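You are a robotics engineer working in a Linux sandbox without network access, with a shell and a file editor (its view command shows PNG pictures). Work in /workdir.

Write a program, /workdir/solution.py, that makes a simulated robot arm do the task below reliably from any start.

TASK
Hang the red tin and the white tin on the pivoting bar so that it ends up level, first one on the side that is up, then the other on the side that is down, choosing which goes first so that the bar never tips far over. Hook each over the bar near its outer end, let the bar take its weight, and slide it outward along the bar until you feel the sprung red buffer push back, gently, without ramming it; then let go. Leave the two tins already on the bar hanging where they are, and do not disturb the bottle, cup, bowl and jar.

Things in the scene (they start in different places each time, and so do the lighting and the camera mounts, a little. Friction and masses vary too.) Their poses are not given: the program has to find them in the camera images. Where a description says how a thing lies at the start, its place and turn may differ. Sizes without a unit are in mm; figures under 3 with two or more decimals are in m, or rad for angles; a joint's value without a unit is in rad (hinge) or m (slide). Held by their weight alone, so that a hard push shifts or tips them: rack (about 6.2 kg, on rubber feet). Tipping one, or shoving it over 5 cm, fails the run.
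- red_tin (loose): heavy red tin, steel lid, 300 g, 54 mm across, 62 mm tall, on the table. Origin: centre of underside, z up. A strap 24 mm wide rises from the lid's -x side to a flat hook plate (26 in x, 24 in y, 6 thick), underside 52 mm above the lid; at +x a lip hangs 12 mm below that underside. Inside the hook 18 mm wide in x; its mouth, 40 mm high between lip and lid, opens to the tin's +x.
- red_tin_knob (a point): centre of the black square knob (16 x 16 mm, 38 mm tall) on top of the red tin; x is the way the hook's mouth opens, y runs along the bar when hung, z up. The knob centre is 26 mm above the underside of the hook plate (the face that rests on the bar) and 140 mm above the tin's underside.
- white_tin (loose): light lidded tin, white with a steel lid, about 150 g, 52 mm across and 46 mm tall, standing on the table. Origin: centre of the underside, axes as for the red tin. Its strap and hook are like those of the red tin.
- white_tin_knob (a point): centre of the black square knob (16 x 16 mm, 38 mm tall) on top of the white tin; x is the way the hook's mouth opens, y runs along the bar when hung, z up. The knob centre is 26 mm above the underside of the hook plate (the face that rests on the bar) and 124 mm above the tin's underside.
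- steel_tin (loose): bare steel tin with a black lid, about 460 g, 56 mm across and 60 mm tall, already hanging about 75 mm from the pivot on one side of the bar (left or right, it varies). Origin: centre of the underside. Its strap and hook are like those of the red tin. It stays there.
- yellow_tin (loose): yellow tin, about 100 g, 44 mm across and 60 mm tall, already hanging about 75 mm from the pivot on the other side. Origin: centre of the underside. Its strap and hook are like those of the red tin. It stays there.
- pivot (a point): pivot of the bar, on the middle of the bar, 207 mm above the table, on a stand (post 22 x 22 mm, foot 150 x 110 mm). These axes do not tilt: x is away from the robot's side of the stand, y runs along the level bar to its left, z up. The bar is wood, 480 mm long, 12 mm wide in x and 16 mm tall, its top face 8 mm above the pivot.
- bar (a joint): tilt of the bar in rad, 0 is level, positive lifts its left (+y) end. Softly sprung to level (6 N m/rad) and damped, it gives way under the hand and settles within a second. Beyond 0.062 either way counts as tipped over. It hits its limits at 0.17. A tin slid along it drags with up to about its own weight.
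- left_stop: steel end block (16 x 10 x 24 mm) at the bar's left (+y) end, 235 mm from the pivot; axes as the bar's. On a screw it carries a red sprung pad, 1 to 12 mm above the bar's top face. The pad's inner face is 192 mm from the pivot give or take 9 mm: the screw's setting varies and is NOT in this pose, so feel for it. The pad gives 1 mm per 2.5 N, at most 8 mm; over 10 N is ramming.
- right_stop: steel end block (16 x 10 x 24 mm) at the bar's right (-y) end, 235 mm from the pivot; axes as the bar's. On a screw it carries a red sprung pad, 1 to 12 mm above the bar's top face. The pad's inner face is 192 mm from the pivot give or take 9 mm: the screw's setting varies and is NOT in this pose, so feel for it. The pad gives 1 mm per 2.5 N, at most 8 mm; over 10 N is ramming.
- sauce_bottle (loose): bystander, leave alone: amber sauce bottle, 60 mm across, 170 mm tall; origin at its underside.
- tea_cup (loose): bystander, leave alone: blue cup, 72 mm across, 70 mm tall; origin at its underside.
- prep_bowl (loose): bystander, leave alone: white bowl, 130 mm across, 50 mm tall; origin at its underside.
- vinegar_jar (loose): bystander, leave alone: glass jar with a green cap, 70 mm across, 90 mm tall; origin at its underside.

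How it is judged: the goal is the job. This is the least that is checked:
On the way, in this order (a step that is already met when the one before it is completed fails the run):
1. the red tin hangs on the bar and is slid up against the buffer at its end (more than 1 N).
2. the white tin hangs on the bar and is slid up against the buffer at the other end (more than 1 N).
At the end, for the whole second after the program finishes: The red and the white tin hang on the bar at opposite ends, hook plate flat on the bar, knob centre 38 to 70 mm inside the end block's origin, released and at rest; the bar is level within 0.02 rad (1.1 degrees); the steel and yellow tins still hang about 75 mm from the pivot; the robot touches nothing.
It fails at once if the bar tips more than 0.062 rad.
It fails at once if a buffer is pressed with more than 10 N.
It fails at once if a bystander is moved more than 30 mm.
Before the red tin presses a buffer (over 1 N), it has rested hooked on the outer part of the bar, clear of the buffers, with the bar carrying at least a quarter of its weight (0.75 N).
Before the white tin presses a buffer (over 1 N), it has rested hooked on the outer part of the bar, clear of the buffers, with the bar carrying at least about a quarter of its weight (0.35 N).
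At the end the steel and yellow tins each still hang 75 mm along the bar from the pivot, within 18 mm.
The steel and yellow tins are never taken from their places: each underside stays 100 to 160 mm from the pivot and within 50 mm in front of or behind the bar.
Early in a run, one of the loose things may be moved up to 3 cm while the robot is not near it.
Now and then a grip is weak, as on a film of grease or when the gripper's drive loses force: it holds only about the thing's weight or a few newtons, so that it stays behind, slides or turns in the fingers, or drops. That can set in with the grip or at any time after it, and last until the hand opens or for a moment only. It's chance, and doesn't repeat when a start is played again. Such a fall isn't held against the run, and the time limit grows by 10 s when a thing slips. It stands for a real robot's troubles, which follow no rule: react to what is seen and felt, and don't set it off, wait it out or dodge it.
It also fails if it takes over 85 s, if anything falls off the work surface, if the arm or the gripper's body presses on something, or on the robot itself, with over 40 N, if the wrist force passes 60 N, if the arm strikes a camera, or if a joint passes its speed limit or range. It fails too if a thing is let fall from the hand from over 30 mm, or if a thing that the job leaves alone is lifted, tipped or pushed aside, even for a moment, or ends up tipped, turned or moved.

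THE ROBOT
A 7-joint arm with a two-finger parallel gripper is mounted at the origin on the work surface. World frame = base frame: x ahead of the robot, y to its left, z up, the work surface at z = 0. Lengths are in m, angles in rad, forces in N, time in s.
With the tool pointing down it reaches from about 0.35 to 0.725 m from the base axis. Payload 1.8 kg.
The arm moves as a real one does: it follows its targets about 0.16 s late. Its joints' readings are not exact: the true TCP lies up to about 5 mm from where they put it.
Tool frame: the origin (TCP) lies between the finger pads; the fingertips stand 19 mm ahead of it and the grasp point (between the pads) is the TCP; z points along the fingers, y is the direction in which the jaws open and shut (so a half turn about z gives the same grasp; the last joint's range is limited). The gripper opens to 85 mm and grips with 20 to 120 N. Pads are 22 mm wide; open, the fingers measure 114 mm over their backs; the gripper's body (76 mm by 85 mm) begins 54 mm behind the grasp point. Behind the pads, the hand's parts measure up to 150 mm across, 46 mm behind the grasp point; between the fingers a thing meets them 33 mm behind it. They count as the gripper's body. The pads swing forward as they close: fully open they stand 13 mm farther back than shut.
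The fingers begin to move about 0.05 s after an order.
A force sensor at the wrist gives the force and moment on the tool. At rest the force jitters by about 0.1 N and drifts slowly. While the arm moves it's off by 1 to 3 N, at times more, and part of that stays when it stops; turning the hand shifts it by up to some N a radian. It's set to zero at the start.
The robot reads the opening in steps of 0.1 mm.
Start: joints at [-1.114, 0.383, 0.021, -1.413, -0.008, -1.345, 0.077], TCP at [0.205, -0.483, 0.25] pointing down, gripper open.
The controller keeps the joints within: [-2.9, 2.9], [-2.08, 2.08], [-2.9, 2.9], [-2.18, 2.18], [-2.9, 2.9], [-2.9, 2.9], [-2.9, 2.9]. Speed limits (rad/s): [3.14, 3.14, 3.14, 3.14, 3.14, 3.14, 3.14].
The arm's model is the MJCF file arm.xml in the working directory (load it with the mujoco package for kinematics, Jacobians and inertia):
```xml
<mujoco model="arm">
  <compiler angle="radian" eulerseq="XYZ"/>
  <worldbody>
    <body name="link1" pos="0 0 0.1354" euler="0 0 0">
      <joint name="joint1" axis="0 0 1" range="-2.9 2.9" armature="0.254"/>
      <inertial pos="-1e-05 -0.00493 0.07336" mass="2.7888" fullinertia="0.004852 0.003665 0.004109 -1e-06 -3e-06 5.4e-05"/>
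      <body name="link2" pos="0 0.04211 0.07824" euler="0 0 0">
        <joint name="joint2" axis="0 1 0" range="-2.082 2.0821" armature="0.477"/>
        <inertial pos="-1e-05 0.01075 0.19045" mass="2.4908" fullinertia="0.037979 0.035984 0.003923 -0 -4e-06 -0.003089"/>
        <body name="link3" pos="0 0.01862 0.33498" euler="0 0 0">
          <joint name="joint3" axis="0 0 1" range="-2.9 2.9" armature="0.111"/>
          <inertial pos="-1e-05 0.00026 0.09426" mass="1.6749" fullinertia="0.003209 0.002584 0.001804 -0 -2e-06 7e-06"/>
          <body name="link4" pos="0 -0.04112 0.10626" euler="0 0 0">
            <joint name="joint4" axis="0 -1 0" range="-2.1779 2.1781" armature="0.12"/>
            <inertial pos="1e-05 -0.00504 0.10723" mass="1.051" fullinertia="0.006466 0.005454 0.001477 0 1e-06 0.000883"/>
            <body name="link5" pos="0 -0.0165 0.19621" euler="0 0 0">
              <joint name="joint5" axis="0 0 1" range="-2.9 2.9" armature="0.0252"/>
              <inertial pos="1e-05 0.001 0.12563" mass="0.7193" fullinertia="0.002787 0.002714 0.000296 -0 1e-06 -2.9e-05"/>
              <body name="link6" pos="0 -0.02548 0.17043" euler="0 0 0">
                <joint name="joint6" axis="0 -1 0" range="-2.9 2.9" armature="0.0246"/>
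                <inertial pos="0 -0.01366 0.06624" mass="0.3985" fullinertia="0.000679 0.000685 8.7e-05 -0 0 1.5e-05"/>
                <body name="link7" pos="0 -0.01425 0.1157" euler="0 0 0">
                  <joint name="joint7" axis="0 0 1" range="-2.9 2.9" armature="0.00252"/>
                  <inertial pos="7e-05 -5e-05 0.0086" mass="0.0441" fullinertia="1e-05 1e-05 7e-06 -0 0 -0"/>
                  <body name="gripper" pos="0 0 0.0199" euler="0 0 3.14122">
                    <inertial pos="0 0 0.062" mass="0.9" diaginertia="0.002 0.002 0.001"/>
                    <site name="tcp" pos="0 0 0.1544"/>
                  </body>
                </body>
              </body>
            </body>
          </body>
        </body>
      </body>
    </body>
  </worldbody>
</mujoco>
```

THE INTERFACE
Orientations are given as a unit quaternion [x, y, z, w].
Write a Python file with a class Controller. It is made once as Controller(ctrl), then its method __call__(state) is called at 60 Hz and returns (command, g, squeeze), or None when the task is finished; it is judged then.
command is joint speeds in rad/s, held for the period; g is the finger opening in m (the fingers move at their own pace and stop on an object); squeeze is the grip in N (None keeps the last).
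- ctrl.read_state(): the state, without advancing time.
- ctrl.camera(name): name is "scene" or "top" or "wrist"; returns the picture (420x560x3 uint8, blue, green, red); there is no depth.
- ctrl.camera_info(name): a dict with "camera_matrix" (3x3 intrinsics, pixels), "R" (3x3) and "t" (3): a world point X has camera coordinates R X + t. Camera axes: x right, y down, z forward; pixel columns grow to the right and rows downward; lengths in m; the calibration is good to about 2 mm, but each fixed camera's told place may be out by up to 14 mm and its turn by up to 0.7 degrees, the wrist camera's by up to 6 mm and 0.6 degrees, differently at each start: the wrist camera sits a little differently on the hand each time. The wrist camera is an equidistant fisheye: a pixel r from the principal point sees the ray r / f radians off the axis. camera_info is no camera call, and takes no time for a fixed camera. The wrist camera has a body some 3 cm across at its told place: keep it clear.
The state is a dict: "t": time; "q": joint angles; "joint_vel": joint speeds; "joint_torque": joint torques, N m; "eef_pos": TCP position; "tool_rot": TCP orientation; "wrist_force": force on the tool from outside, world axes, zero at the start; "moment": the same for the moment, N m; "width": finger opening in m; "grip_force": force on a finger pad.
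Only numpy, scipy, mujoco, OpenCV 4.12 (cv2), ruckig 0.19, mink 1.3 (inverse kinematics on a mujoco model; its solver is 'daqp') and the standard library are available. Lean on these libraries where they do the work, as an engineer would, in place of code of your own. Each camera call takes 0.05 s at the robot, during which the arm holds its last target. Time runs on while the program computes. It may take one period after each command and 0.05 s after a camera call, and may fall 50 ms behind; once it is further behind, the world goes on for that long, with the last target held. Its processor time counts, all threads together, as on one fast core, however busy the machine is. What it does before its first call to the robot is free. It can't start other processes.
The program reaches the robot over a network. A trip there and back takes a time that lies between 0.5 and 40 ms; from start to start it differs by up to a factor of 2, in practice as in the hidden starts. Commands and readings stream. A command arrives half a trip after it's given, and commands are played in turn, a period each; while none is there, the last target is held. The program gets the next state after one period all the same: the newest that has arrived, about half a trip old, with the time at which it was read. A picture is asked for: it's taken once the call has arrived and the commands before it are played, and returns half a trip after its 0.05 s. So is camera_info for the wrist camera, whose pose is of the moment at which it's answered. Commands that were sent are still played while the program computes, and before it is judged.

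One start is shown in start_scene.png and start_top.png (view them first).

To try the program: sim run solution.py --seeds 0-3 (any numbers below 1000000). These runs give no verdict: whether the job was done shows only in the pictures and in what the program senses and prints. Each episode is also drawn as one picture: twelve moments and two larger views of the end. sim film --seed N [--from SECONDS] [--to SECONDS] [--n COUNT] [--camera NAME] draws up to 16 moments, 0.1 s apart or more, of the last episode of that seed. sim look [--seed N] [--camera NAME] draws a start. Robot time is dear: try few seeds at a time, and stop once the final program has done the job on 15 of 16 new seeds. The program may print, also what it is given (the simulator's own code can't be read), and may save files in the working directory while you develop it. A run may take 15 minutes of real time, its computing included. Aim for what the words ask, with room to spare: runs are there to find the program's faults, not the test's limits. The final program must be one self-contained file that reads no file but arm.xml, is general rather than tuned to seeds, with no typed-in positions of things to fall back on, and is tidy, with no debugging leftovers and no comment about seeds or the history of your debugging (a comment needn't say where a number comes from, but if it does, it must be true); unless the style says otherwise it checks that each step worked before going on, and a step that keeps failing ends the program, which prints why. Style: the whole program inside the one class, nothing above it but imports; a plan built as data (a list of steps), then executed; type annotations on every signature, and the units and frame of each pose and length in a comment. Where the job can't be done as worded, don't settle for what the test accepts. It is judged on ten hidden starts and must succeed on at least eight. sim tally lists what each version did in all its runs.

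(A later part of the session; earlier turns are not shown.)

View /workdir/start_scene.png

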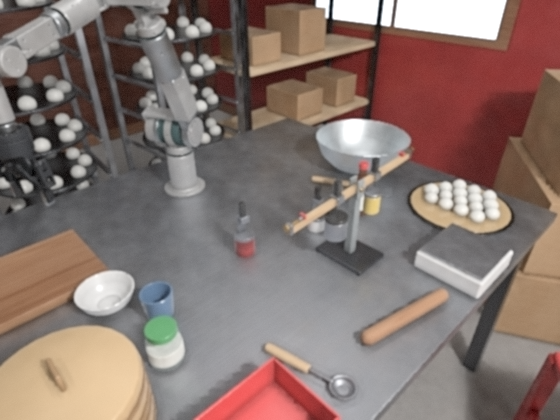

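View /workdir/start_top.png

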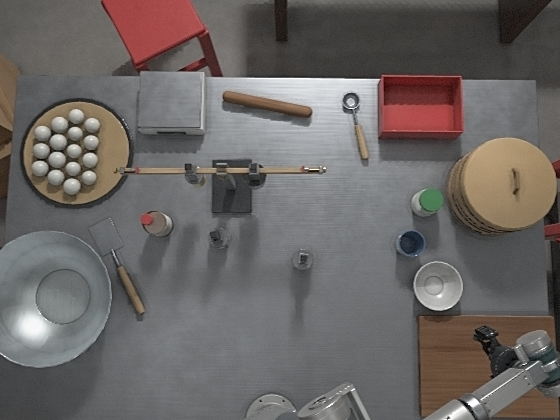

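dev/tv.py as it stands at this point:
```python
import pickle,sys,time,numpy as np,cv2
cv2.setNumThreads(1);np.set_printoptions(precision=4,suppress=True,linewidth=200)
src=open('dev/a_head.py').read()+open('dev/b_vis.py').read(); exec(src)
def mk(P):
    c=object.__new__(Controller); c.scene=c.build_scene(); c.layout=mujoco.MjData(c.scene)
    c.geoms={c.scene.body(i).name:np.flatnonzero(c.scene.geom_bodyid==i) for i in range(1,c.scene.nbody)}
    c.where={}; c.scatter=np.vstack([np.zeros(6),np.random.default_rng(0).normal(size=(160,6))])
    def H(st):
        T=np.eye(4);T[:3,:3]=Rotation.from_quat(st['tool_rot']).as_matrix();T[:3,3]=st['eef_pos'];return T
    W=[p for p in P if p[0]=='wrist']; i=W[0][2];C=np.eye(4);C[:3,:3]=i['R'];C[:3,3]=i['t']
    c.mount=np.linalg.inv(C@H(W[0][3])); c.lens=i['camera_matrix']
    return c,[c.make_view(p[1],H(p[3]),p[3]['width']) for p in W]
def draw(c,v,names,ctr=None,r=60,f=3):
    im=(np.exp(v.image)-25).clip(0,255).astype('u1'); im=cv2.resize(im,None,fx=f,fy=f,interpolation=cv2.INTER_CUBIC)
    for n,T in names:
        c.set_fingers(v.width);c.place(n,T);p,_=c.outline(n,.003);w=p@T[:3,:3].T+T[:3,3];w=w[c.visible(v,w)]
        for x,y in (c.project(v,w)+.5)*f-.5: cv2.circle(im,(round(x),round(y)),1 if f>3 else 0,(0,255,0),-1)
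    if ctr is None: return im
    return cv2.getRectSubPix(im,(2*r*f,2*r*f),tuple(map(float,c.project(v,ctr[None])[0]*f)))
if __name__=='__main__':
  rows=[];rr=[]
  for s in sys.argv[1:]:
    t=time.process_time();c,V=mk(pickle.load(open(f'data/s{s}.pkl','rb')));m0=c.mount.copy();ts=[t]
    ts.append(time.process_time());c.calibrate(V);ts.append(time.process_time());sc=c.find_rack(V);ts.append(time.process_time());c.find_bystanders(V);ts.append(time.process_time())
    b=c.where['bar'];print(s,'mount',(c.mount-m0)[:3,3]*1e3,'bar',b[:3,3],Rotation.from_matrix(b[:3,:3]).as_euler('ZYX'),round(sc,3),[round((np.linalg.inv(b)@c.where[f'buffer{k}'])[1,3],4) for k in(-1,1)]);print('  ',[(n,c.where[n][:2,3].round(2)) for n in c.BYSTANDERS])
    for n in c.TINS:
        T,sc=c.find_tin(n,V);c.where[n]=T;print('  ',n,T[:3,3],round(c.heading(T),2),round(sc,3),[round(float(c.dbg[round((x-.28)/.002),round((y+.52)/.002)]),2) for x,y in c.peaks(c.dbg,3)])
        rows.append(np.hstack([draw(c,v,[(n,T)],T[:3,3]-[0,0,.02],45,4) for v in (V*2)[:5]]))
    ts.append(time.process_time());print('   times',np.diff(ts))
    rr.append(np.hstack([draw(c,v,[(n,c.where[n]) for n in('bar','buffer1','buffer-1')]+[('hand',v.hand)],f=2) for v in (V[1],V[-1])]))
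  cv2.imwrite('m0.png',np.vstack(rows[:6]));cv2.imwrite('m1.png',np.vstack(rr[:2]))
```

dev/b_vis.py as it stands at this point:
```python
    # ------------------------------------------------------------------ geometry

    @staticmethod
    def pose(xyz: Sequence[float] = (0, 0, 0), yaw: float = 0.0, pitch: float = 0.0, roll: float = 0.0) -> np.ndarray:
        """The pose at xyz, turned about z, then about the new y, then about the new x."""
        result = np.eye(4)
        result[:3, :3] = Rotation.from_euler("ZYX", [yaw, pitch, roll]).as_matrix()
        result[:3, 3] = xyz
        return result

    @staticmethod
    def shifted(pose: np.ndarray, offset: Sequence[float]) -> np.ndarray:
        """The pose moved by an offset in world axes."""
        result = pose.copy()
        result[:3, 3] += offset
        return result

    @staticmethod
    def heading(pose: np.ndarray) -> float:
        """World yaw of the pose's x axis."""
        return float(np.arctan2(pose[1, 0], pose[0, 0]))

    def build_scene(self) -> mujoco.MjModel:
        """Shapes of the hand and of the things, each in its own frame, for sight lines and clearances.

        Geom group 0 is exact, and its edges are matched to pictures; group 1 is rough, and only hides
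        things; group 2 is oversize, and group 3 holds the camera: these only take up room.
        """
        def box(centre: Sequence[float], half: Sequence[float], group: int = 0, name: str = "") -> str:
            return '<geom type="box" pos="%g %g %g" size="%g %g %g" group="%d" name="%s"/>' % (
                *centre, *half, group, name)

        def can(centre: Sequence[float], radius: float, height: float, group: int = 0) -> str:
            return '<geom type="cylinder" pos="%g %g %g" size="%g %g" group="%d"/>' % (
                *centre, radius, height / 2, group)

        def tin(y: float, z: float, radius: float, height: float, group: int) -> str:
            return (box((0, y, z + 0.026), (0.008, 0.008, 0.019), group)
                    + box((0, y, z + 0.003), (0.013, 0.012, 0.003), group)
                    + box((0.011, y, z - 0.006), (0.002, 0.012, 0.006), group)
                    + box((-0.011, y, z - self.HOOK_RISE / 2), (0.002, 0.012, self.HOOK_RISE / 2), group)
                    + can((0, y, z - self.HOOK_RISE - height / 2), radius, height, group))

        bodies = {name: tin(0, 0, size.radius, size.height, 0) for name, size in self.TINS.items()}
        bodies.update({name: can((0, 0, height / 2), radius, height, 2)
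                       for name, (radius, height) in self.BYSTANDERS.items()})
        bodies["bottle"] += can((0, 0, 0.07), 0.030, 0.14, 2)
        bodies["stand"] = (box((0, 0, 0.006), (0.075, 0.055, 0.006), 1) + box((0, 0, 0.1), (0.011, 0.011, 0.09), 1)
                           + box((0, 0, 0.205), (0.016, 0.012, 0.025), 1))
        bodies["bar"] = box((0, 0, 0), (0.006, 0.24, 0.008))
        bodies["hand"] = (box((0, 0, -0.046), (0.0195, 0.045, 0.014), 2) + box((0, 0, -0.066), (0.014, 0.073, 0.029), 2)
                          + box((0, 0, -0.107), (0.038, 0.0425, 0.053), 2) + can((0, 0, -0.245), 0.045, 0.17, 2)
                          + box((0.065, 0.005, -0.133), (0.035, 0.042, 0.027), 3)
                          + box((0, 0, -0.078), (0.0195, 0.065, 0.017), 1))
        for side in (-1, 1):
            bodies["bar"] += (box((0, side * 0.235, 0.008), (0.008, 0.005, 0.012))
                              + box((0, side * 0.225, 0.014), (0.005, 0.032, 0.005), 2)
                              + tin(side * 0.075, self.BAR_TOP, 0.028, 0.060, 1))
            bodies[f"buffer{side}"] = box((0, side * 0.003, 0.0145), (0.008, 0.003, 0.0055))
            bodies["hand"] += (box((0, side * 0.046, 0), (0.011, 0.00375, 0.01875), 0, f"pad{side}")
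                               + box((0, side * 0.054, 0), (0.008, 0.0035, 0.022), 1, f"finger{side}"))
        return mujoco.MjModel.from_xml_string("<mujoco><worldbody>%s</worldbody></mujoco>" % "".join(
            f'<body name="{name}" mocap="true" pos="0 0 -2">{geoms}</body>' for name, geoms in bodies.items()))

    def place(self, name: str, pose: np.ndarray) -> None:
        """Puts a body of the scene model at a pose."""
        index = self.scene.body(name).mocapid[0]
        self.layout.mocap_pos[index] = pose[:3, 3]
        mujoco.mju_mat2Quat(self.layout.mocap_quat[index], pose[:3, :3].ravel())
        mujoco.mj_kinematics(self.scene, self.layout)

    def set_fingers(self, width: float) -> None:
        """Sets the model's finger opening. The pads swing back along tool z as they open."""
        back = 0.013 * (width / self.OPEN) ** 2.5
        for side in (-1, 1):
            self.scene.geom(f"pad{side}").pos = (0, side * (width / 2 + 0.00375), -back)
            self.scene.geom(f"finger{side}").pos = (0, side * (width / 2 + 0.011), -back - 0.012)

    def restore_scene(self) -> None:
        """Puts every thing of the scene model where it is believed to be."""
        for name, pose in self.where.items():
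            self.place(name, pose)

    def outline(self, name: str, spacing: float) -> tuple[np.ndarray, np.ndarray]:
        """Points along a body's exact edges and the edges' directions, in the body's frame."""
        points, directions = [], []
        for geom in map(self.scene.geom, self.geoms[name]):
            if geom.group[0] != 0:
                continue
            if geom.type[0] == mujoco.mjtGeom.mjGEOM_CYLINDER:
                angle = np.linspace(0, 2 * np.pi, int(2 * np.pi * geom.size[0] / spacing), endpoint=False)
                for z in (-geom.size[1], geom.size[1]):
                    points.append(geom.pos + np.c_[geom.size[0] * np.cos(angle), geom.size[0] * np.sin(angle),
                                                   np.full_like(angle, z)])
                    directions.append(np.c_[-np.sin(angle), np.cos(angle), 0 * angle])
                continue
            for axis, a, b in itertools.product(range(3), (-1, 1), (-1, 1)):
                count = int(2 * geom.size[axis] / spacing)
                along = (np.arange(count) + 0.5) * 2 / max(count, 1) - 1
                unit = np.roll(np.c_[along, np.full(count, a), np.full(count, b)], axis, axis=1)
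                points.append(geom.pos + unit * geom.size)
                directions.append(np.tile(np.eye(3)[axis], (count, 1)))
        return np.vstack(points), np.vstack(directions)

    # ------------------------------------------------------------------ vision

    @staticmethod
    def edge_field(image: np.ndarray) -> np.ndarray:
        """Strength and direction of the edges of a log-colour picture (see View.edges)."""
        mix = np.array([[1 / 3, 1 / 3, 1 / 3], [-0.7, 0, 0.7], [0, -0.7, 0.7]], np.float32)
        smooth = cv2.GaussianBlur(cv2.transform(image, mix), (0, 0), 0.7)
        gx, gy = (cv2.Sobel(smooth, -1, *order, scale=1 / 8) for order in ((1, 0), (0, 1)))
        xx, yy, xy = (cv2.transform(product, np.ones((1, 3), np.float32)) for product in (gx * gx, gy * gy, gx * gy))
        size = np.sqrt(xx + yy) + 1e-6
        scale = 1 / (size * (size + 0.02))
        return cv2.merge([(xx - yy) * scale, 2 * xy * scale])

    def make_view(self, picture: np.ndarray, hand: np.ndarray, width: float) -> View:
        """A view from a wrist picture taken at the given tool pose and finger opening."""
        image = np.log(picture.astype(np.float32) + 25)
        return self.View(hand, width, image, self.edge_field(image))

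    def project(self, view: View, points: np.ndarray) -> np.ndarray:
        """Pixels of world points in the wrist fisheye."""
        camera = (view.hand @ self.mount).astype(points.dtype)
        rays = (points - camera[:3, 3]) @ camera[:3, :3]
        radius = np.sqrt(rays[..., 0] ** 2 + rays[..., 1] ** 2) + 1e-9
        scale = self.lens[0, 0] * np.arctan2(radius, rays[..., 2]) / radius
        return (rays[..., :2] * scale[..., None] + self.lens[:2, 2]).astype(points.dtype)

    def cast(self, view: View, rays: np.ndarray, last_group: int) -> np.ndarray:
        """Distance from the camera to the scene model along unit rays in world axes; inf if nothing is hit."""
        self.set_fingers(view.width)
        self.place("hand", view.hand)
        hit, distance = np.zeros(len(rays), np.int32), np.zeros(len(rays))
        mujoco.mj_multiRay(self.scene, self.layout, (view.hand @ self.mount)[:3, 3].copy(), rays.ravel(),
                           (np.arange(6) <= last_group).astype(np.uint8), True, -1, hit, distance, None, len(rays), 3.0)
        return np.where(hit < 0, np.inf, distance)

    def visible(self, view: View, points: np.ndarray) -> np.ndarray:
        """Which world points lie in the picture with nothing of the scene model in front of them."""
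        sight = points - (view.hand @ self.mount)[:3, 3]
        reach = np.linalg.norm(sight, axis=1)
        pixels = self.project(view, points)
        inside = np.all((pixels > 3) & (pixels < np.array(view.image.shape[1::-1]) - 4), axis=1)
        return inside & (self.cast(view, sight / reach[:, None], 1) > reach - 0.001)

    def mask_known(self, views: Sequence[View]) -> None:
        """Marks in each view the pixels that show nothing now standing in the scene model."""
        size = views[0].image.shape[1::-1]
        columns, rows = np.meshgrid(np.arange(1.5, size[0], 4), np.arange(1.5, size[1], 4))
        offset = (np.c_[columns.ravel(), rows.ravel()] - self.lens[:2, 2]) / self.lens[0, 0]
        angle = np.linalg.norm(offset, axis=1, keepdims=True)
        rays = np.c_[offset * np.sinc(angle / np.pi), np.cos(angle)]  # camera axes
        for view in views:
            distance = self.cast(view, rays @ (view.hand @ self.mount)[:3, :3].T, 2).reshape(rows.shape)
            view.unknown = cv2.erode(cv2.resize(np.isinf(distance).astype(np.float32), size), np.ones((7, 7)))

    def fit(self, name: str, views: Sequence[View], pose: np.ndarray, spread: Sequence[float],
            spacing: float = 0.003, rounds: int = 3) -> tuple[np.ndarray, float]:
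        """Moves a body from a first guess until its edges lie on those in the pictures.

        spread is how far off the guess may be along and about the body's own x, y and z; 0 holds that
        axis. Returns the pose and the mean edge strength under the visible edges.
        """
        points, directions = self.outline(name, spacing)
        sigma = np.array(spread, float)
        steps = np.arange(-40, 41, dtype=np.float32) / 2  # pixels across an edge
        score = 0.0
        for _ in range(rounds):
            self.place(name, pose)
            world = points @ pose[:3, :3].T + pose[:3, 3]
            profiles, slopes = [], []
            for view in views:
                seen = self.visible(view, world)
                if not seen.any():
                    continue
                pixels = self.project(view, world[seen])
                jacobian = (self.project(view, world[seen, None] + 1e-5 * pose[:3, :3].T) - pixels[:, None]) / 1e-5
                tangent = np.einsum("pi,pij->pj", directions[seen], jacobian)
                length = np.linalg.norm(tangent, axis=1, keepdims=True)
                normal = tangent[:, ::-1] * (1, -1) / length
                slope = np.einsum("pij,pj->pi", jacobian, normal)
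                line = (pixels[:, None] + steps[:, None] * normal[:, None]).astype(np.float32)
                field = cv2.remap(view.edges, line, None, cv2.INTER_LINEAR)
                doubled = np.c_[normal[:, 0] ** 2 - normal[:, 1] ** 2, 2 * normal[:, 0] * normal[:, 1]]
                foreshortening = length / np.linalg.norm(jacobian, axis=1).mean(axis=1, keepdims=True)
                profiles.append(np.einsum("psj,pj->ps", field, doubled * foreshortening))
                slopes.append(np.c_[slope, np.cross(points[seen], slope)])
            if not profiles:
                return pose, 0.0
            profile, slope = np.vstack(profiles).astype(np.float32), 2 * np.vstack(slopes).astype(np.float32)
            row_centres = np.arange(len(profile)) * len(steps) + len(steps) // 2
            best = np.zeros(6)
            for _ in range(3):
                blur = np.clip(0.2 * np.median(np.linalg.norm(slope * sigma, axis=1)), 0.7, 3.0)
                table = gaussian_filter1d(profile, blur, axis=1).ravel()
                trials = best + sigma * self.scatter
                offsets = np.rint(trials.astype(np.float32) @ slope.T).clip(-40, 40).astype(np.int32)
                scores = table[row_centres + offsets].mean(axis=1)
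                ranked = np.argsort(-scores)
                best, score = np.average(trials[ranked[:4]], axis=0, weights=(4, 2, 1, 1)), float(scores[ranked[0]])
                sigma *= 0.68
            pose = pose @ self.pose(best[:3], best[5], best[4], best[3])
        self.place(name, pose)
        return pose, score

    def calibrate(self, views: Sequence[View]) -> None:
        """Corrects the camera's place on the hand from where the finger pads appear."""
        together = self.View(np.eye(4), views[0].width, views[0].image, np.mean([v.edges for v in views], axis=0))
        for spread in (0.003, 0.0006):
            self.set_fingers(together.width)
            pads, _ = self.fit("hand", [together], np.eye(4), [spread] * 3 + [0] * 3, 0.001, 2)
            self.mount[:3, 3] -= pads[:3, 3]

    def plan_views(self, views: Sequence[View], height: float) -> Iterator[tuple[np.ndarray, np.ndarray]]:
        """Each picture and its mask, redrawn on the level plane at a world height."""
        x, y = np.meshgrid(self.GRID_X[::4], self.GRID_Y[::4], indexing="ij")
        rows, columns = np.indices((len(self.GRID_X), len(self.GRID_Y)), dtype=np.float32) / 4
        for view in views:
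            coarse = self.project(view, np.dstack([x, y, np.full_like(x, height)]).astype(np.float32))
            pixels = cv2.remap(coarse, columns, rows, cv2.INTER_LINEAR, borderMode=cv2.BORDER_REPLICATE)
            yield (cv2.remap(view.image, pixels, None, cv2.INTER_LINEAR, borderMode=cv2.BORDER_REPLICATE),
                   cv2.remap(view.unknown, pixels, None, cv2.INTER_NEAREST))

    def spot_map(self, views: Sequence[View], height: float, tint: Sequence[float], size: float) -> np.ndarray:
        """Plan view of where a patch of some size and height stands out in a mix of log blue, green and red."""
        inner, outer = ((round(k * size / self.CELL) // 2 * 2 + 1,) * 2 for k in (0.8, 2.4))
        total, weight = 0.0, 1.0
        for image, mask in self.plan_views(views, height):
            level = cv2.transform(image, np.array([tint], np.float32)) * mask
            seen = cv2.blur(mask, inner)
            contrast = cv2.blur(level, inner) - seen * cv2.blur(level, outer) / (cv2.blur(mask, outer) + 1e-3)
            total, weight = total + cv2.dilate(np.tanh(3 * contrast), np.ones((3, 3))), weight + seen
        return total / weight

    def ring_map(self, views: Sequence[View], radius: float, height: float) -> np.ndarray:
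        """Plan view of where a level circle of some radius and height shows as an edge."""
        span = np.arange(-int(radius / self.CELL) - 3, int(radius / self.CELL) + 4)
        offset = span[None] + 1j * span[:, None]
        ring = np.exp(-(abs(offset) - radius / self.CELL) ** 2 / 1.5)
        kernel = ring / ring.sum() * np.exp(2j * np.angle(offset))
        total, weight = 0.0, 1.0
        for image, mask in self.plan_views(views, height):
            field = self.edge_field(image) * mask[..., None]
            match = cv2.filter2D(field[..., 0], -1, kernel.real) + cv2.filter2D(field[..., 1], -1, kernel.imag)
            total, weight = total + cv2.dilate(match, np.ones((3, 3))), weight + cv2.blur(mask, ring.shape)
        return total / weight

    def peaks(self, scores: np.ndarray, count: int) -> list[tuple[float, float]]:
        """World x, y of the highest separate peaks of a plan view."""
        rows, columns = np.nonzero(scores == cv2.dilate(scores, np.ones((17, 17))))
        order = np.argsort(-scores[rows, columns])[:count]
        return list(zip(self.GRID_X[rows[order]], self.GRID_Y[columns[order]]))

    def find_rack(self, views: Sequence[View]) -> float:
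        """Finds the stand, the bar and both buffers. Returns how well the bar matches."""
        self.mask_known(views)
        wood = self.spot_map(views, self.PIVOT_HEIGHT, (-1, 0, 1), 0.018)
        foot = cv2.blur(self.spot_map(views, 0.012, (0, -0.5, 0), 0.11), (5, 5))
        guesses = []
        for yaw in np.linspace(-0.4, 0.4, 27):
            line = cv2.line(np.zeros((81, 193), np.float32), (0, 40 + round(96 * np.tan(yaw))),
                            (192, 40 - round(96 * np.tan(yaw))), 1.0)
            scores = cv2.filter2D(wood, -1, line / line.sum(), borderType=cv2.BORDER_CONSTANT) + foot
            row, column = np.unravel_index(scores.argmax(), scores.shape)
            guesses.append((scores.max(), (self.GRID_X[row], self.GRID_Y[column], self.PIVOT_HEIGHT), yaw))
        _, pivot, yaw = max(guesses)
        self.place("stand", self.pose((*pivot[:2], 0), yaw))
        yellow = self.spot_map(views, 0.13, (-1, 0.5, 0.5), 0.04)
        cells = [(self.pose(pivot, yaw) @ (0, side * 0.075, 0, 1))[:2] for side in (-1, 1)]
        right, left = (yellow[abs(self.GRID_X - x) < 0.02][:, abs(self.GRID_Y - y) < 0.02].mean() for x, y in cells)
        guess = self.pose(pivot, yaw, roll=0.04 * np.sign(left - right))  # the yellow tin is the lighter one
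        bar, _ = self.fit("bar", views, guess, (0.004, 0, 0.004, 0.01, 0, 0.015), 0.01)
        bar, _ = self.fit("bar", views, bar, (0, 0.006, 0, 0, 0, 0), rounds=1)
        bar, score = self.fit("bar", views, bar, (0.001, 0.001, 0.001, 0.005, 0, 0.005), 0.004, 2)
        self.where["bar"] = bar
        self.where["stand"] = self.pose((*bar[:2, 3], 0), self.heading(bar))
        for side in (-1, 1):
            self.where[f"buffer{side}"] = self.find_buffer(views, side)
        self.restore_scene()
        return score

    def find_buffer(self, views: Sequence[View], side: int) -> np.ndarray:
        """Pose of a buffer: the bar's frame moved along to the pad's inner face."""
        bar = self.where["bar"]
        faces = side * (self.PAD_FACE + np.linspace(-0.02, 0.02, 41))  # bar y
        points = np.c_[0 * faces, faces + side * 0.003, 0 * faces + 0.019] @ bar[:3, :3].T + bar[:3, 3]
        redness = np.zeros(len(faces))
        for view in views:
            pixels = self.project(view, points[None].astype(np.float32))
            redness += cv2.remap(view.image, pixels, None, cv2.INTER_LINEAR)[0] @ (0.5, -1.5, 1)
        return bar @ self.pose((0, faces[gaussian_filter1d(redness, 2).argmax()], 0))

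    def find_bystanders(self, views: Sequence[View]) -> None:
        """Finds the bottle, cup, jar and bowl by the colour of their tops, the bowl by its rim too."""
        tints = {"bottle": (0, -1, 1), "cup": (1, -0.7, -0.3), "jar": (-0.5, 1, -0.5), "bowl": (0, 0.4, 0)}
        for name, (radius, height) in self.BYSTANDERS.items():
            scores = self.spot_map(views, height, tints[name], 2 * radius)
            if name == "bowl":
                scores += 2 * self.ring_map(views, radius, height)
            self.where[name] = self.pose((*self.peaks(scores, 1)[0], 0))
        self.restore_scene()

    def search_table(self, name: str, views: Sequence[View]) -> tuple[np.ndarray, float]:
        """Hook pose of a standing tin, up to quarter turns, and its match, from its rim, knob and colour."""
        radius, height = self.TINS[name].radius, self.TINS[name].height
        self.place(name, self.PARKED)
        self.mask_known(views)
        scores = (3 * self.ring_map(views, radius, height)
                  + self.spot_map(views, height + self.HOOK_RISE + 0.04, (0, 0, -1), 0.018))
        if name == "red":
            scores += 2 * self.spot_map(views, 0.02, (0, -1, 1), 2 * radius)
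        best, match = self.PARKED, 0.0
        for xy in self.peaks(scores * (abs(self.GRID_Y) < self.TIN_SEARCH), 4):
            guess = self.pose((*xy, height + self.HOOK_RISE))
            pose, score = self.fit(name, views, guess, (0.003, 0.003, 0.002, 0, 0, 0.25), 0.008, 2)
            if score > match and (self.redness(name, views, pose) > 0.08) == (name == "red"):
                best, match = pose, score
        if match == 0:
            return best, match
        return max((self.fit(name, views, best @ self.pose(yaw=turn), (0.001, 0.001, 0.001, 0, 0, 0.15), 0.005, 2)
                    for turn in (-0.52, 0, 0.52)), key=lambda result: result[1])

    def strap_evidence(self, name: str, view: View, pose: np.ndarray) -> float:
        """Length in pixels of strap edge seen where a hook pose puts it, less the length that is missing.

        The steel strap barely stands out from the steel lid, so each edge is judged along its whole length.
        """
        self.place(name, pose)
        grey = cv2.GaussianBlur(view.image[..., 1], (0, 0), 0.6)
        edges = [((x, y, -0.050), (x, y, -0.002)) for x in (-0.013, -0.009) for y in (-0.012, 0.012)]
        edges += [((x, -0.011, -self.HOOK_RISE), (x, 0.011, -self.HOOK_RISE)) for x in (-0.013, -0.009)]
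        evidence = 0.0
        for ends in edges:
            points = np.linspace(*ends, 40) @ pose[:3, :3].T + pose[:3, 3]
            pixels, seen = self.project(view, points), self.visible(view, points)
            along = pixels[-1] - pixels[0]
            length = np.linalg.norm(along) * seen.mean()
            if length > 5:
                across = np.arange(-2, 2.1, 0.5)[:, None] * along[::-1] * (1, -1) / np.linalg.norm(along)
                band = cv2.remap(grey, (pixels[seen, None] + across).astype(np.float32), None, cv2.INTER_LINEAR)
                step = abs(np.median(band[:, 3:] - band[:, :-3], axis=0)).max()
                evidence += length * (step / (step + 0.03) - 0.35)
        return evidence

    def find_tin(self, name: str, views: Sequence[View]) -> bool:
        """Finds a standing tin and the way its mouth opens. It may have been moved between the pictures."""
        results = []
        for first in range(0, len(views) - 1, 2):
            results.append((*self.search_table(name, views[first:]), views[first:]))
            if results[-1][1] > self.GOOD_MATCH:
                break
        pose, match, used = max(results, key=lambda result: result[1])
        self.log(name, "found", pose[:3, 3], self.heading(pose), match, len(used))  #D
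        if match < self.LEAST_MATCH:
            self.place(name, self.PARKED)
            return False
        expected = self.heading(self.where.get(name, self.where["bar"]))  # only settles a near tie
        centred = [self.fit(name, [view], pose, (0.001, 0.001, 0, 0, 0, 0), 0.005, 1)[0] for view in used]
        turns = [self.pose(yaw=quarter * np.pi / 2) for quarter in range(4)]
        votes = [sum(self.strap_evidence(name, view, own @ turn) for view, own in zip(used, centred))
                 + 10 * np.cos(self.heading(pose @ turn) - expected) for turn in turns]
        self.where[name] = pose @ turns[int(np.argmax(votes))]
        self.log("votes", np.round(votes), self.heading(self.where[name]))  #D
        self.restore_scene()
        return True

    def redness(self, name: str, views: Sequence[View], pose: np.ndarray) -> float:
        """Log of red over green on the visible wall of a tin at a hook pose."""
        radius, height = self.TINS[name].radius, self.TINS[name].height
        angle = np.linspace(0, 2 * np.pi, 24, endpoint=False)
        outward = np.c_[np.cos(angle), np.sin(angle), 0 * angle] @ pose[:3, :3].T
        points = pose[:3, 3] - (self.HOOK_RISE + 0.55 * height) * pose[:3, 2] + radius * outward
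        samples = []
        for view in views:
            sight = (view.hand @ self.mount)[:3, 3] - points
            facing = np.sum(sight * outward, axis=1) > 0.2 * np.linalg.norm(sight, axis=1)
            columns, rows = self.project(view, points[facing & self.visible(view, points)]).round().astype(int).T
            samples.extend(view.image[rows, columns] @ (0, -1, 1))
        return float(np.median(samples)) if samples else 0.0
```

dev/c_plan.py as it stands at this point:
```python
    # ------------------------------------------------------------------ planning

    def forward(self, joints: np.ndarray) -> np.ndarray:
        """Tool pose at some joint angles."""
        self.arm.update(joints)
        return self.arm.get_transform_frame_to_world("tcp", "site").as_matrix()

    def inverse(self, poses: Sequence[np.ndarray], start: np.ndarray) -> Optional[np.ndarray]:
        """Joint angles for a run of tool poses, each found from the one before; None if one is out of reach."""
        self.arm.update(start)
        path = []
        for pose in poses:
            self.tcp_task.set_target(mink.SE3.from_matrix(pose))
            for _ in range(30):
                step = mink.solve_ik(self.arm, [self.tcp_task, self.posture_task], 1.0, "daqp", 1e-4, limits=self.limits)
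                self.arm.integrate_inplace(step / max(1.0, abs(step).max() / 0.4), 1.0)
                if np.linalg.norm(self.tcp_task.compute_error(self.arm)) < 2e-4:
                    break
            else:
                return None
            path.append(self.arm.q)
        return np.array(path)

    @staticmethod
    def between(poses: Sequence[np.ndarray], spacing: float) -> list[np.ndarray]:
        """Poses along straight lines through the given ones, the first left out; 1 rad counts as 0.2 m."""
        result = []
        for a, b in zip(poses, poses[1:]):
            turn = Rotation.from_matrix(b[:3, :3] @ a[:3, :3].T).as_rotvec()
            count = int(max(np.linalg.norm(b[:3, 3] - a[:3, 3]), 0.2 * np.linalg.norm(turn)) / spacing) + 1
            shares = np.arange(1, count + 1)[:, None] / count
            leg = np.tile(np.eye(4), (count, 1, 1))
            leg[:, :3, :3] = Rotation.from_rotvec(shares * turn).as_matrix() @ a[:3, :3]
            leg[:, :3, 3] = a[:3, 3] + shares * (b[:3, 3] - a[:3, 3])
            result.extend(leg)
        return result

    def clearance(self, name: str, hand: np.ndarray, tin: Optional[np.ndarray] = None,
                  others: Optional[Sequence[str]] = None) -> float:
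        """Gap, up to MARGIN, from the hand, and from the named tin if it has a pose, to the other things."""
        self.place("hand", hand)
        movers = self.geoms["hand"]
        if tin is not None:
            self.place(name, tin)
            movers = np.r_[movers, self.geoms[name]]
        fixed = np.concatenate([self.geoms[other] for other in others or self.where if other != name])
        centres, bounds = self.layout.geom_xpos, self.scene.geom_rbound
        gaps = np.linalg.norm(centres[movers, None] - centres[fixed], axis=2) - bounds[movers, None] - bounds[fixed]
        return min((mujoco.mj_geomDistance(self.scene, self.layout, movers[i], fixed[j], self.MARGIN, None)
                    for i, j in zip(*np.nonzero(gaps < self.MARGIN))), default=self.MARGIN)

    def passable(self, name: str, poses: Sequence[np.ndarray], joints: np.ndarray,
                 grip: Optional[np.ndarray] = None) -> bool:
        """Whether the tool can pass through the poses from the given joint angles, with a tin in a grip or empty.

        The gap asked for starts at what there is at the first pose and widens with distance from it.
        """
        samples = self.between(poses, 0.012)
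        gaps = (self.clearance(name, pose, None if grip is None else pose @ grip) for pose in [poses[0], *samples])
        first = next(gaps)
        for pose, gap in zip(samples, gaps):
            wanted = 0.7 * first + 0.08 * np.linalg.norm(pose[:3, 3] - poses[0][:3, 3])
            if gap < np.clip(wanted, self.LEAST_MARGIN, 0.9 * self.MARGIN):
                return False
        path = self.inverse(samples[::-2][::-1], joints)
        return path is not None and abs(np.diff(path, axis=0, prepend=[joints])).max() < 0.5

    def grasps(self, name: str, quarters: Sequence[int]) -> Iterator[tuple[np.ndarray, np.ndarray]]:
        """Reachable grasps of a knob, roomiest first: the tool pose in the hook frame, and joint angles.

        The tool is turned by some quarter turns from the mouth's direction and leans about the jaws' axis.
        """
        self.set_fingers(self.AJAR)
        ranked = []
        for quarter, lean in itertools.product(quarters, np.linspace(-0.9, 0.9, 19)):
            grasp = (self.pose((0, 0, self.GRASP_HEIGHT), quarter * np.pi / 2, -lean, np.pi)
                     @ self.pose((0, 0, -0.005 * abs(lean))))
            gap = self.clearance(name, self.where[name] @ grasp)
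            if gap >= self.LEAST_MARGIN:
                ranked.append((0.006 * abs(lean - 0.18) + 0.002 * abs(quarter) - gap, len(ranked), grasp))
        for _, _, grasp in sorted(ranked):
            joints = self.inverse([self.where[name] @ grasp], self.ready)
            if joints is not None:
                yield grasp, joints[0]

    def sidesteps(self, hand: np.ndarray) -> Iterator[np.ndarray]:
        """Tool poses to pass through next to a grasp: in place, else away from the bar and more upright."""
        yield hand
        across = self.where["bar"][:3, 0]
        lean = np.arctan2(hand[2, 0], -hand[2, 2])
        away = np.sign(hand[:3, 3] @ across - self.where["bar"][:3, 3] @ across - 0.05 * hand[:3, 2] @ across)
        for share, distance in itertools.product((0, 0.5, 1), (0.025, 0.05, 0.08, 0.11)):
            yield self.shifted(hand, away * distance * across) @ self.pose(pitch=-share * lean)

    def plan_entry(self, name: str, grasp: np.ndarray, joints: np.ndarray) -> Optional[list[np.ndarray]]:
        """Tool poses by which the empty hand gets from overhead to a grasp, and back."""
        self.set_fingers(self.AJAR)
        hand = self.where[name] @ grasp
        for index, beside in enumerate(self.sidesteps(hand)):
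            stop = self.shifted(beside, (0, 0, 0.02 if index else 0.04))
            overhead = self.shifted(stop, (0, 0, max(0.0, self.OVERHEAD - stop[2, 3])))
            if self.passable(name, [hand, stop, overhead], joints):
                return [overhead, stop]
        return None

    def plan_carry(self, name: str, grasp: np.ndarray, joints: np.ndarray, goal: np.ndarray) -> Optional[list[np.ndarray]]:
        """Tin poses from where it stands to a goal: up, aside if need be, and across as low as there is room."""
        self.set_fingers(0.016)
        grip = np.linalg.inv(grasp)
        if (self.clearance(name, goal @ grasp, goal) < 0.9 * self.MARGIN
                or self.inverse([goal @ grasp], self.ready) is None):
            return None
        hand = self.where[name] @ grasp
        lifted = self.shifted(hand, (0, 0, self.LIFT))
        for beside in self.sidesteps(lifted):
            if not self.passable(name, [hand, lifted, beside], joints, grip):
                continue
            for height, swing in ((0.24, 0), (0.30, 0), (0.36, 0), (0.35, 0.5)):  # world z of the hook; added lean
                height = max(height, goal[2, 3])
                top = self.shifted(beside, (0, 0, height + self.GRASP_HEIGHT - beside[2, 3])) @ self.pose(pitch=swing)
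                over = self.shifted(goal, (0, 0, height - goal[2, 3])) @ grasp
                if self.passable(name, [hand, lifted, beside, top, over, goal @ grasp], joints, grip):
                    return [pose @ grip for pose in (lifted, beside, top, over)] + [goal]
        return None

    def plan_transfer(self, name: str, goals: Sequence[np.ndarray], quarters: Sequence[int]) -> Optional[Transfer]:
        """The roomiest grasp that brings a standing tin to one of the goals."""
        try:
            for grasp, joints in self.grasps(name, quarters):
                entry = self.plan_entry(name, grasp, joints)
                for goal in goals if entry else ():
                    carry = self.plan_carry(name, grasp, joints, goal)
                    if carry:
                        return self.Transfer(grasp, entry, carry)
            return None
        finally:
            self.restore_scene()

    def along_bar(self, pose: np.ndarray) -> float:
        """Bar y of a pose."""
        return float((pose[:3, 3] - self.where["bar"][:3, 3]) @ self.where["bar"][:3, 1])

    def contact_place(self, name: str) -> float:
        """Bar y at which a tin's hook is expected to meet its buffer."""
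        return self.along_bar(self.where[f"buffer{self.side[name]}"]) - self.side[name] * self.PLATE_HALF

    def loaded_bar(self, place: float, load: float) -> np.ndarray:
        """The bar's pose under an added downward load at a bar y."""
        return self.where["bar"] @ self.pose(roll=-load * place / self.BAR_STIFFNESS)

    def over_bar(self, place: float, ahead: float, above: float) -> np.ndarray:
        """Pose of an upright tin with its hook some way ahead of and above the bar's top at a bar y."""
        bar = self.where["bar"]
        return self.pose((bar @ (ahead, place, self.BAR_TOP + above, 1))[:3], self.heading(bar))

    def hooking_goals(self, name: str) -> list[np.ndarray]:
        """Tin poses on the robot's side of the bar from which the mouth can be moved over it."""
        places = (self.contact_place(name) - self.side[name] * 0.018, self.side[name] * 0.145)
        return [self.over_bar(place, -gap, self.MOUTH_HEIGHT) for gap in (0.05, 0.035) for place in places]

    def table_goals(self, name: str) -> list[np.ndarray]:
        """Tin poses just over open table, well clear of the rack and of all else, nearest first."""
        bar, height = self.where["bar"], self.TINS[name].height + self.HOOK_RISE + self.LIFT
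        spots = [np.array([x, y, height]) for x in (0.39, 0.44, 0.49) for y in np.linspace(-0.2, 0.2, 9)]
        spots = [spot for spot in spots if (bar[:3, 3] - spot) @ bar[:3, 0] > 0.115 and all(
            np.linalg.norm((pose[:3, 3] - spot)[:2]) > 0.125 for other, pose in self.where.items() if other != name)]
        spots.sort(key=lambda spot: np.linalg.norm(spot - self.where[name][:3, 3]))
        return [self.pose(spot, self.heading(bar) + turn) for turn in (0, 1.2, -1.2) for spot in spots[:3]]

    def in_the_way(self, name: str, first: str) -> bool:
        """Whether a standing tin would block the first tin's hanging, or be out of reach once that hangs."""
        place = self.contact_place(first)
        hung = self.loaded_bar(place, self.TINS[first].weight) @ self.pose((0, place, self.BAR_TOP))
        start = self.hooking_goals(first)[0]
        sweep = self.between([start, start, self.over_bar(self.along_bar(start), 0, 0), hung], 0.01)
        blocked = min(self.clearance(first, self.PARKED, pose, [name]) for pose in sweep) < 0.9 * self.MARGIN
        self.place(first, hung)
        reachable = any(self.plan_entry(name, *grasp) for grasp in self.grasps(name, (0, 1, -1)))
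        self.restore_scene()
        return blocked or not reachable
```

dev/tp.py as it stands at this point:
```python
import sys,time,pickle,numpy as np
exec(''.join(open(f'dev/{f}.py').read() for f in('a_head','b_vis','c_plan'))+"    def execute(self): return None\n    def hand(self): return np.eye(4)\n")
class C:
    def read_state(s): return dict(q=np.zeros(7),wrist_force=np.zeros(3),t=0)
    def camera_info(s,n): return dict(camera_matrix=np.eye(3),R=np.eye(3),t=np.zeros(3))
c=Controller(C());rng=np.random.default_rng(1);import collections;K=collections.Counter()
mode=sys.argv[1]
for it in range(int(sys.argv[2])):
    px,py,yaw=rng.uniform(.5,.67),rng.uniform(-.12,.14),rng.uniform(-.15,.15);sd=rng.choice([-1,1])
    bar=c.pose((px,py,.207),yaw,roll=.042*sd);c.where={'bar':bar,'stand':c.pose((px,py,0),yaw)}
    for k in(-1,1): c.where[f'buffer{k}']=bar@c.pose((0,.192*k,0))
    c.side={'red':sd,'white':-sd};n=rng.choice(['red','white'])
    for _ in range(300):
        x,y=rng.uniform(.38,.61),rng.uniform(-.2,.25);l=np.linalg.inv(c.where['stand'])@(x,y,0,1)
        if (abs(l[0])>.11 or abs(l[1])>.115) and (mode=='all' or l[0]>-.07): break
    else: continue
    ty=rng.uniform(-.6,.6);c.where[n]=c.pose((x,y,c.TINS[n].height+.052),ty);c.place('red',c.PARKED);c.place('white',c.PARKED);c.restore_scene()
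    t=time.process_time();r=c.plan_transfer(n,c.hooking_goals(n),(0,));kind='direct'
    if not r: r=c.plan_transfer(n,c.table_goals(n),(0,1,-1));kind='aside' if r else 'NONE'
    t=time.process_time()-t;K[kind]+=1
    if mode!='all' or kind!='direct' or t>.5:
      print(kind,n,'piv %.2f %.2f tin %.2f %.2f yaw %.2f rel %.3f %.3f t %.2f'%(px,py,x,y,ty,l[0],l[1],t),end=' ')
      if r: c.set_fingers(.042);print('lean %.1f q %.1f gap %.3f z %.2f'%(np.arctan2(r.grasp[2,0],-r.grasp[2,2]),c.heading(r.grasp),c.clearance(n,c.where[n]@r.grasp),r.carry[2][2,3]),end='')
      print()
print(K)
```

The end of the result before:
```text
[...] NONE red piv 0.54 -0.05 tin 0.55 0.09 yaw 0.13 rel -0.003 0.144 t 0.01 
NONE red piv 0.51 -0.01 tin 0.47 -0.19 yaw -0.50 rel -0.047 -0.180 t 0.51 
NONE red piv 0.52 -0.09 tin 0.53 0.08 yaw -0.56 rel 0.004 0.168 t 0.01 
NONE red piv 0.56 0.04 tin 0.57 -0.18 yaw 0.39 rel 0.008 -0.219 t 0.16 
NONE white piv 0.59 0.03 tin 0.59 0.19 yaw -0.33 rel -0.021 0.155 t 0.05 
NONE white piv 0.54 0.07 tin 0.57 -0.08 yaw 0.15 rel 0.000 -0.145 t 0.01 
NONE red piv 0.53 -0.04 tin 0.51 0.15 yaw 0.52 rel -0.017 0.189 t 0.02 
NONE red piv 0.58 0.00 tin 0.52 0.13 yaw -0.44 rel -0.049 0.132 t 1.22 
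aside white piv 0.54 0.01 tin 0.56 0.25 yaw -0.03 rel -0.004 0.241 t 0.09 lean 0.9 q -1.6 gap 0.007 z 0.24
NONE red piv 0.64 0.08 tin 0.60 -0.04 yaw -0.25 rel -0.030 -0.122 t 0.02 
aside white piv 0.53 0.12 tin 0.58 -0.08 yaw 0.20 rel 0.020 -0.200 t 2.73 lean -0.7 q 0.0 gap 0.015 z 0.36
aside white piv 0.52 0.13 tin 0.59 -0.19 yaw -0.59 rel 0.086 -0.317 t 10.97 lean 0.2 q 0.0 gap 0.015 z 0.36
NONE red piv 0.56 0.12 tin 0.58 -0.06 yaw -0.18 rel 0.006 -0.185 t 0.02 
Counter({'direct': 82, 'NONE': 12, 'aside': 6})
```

```bash
cd /workdir; python - <<'E'
def rep(a,b):
    global s
    assert s.count(a)==1,a
    s=s.replace(a,b)
s=open('dev/b_vis.py').read()
a=s.index('        bodies["hand"] = (');b=s.index('        for side in (-1, 1):\n            bodies["bar"] +=')
s=s[:a]+'''        bodies["hand"] = (box((0, 0, -0.036), (0.014, 0.054, 0.014), 2) + box((0, 0, -0.055), (0.014, 0.063, 0.01), 2)
                          + box((0, 0, -0.047), (0.0195, 0.036, 0.013), 2) + box((0, 0, -0.08), (0.0195, 0.07, 0.02), 1)
                          + box((0, 0, -0.107), (0.038, 0.0425, 0.053), 2) + can((0, 0, -0.245), 0.045, 0.17, 2)
                          + box((0.065, 0.005, -0.133), (0.035, 0.042, 0.027), 3))
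'''+s[b:]
open('dev/b_vis.py','w').write(s)
s=open('dev/c_plan.py').read()
rep('''        self.arm.update(start)
        path = []
''','''        if not all(map(self.in_reach, poses)):
            return None
        self.arm.update(start)
        path = []
''')
rep('''    def inverse(''','''    def in_reach(self, pose: np.ndarray) -> bool:
        """Quick test of a tool pose: the wrist must be neither too near the shoulder nor too far from it."""
        wrist = pose[:3, 3] - self.WRIST_TO_TCP * pose[:3, 2]
        return self.REACH[0] < np.linalg.norm(wrist - self.SHOULDER) < self.REACH[1]

    def inverse(''')
rep('''        samples = self.between(poses, 0.012)
''','''        if not all(map(self.in_reach, poses)):
            return False
        samples = self.between(poses, 0.012)
''')
rep("name: str, quarters: Sequence[int]) -> Iterator","name: str, turns: Sequence[float]) -> Iterator")
rep("The tool is turned by some quarter turns from the mouth's direction and leans about the jaws' axis.","The tool is turned about hook z by one of the given angles and leans about the jaws' axis.")
rep("for quarter, lean in itertools.product(quarters,","for turn, lean in itertools.product(turns,")
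rep("quarter * np.pi / 2, -lean","turn, -lean")
rep('''            gap = self.clearance(name, self.where[name] @ grasp)
''','''            hand = self.where[name] @ grasp
            gap = self.clearance(name, hand) if self.in_reach(hand) else 0.0
''')
rep("0.006 * abs(lean - 0.18) + 0.002 * abs(quarter) - gap","0.006 * abs(lean - 0.18) + 0.001 * abs(turn) + 0.004 * abs(np.sin(2 * turn)) - gap")
a=s.index("            for height, swing in");b=s.index("        return None\n\n    def plan_transfer")
s=s[:a]+'''            for height, swing, detour in self.CROSSINGS:
                top = self.shifted(beside, (0, 0, height + self.GRASP_HEIGHT - beside[2, 3])) @ self.pose(pitch=swing)
                over = self.shifted(goal, (0, 0, max(height - goal[2, 3], 0))) @ grasp
                route = [lifted, beside, top, over, goal @ grasp]
                if detour:
                    route[3:3] = self.in_front(top), self.in_front(over)
                if self.passable(name, [hand, *route], joints, grip):
                    return [pose @ grip for pose in route]
'''+s[b:]
rep('''    def plan_entry(''','''    def in_front(self, pose: np.ndarray) -> np.ndarray:
        """The pose, drawn back to the robot's side of the bar far enough for a tin to pass those that hang."""
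        bar = self.where["bar"]
        return self.shifted(pose, min((bar[:3, 3] - pose[:3, 3]) @ bar[:3, 0] - 0.08, 0) * bar[:3, 0])

    def plan_entry(''')
rep("quarters: Sequence[int]) -> Optional[Transfer]","turns: Sequence[float]) -> Optional[Transfer]")
rep("for grasp, joints in self.grasps(name, quarters):","for grasp, joints in itertools.islice(self.grasps(name, turns), 4 + 2 * len(turns)):")
rep("self.grasps(name, (0, 1, -1))","self.grasps(name, (0,))")
rep("for turn in (0, 1.2, -1.2) for spot in spots[:3]]","for turn in (0, 1.2, -1.2) for spot in spots[:2]]")
open('dev/c_plan.py','w').write(s)
s=open('dev/a_head.py').read()
rep('''    SURVEY =''','''    SHOULDER = np.array([0, 0, 0.2136])  # world
    WRIST_TO_TCP = 0.29
    REACH = (0.388, 0.8)  # distance from shoulder to wrist
    ANY_TURN = np.arange(-4, 5) * np.pi / 8  # turns of the tool on a knob that will do for setting a tin aside
    # Ways to carry a tin, best first: world z of the hook, extra lean to stay in reach, detour in front of the bar.
    CROSSINGS = [(0.24, 0, False), (0.24, 0, True), (0.30, 0, False), (0.30, 0, True),
                 (0.36, 0, True), (0.36, 0.3, True), (0.35, 0.6, True)]
    SURVEY =''')
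open('dev/a_head.py','w').write(s)
E
sed -i 's/c.table_goals(n),(0,1,-1)/c.table_goals(n),c.ANY_TURN/; s/if mode!=.all. or kind/if kind/' dev/tp.py
OMP_NUM_THREADS=1 python dev/tp.py near 150 | sort -k12 -g
```

```text
Counter({'direct': 102, 'NONE': 29, 'aside': 19})
NONE white piv 0.65 -0.04 tin 0.61 0.08 yaw -0.35 rel -0.037 0.118 t 0.09 
aside white piv 0.53 0.11 tin 0.47 -0.10 yaw 0.54 rel -0.031 -0.217 t 0.99 lean 0.5 q -0.8 gap 0.013 z 0.24
NONE white piv 0.58 -0.02 tin 0.57 0.11 yaw -0.36 rel -0.029 0.123 t 0.15 
NONE white piv 0.61 0.03 tin 0.60 0.16 yaw 0.21 rel -0.028 0.128 t 0.17 
aside white piv 0.56 -0.07 tin 0.51 0.08 yaw 0.44 rel -0.028 0.148 t 0.08 lean 0.5 q -0.4 gap 0.010 z 0.24
aside red piv 0.65 0.03 tin 0.61 -0.18 yaw 0.49 rel -0.026 -0.213 t 0.77 lean 0.6 q -0.4 gap 0.014 z 0.24
NONE white piv 0.57 -0.07 tin 0.54 -0.19 yaw 0.47 rel -0.023 -0.116 t 0.04 
NONE white piv 0.59 -0.08 tin 0.56 0.04 yaw 0.51 rel -0.022 0.116 t 0.04 
aside white piv 0.54 -0.09 tin 0.53 0.17 yaw 0.52 rel -0.022 0.260 t 0.08 lean 0.7 q -1.6 gap 0.015 z 0.24
NONE white piv 0.56 -0.10 tin 0.55 0.10 yaw 0.34 rel -0.020 0.196 t 0.11 
NONE red piv 0.62 0.02 tin 0.59 -0.18 yaw 0.03 rel -0.019 -0.205 t 0.20 
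NONE red piv 0.55 -0.03 tin 0.53 -0.16 yaw 0.03 rel -0.018 -0.125 t 0.04 
NONE white piv 0.61 -0.10 tin 0.58 0.03 yaw -0.51 rel -0.017 0.132 t 0.04 
aside red piv 0.57 0.06 tin 0.57 -0.11 yaw 0.44 rel -0.017 -0.175 t 0.10 lean 0.6 q -0.4 gap 0.009 z 0.24
aside white piv 0.65 0.06 tin 0.61 0.22 yaw -0.00 rel -0.017 0.161 t 0.24 lean 0.8 q 0.4 gap 0.004 z 0.24
aside red piv 0.50 0.09 tin 0.46 -0.14 yaw -0.14 rel -0.015 -0.239 t 0.12 lean 0.8 q 0.8 gap 0.012 z 0.24
NONE red piv 0.52 -0.06 tin 0.50 0.08 yaw -0.42 rel -0.013 0.144 t 0.04 
NONE red piv 0.63 -0.04 tin 0.61 0.08 yaw 0.15 rel -0.013 0.121 t 0.04 
aside red piv 0.55 0.08 tin 0.52 -0.18 yaw -0.38 rel -0.008 -0.270 t 0.09 lean 0.7 q 1.6 gap 0.015 z 0.24
NONE red piv 0.51 0.08 tin 0.51 0.25 yaw -0.24 rel -0.007 0.170 t 0.05 
NONE red piv 0.59 -0.03 tin 0.59 -0.19 yaw -0.05 rel -0.004 -0.165 t 0.06 
NONE white piv 0.58 -0.03 tin 0.59 0.16 yaw 0.35 rel -0.004 0.184 t 0.05 
NONE white piv 0.57 0.08 tin 0.58 0.22 yaw -0.41 rel -0.001 0.140 t 0.04 
NONE white piv 0.59 0.13 tin 0.57 -0.02 yaw 0.06 rel -0.001 -0.144 t 0.04 
NONE red piv 0.51 -0.09 tin 0.52 0.06 yaw -0.05 rel 0.001 0.150 t 0.03 
NONE white piv 0.58 -0.10 tin 0.57 0.03 yaw 0.01 rel 0.001 0.133 t 0.04 
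NONE red piv 0.53 0.00 tin 0.53 0.19 yaw 0.29 rel 0.004 0.190 t 0.06 
NONE white piv 0.58 -0.10 tin 0.61 0.07 yaw 0.50 rel 0.005 0.175 t 0.04 
NONE white piv 0.60 -0.11 tin 0.59 0.10 yaw 0.23 rel 0.005 0.214 t 0.05 
NONE red piv 0.55 0.07 tin 0.57 0.22 yaw -0.06 rel 0.006 0.154 t 0.05 
NONE red piv 0.56 0.12 tin 0.58 -0.06 yaw -0.18 rel 0.006 -0.185 t 0.08 
NONE red piv 0.54 0.07 tin 0.54 -0.06 yaw 0.23 rel 0.007 -0.130 t 0.04 
NONE white piv 0.53 -0.01 tin 0.54 0.17 yaw -0.17 rel 0.008 0.180 t 0.34 
NONE white piv 0.61 -0.01 tin 0.60 0.15 yaw 0.35 rel 0.010 0.156 t 0.04 
NONE red piv 0.59 -0.02 tin 0.60 0.11 yaw 0.25 rel 0.016 0.130 t 0.04 
aside red piv 0.52 0.09 tin 0.55 -0.16 yaw -0.22 rel 0.016 -0.249 t 0.41 lean -0.7 q -0.4 gap 0.013 z 0.36
aside white piv 0.55 0.04 tin 0.55 -0.12 yaw 0.56 rel 0.016 -0.161 t 0.08 lean -0.8 q -0.8 gap 0.015 z 0.36
aside red piv 0.59 0.13 tin 0.61 -0.04 yaw 0.07 rel 0.017 -0.178 t 0.20 lean -0.5 q -0.0 gap 0.003 z 0.36
NONE red piv 0.53 0.04 tin 0.54 -0.13 yaw 0.10 rel 0.018 -0.171 t 0.39 
aside white piv 0.52 0.03 tin 0.54 -0.16 yaw -0.53 rel 0.018 -0.189 t 1.01 lean -0.8 q 0.4 gap 0.015 z 0.36
aside white piv 0.61 0.12 tin 0.59 -0.17 yaw -0.41 rel 0.019 -0.289 t 0.24 lean 0.5 q 1.6 gap 0.015 z 0.24
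aside red piv 0.56 -0.00 tin 0.56 0.22 yaw 0.45 rel 0.021 0.219 t 0.13 lean -0.6 q -0.4 gap 0.012 z 0.36
aside white piv 0.58 0.12 tin 0.60 -0.05 yaw 0.25 rel 0.023 -0.177 t 0.42 lean -0.6 q -0.4 gap 0.011 z 0.36
aside red piv 0.54 0.00 tin 0.56 -0.19 yaw -0.35 rel 0.026 -0.196 t 0.61 lean -0.6 q 0.4 gap 0.015 z 0.35
NONE white piv 0.58 0.07 tin 0.61 0.21 yaw -0.60 rel 0.027 0.137 t 0.04 
aside red piv 0.51 -0.10 tin 0.55 0.08 yaw -0.31 rel 0.027 0.184 t 2.04 lean -0.7 q 0.0 gap 0.015 z 0.35
aside red piv 0.55 -0.00 tin 0.60 0.17 yaw 0.30 rel 0.034 0.175 t 0.12 lean -0.5 q -0.4 gap 0.015 z 0.36
aside white piv 0.56 0.06 tin 0.58 -0.14 yaw 0.17 rel 0.039 -0.197 t 1.22 lean -0.5 q -0.0 gap 0.014 z 0.35
direct white piv 0.52 -0.03 tin 0.56 -0.18 yaw 0.46 rel 0.052 -0.145 t 0.58 lean -0.8 q 0.0 gap 0.010 z 0.36
```

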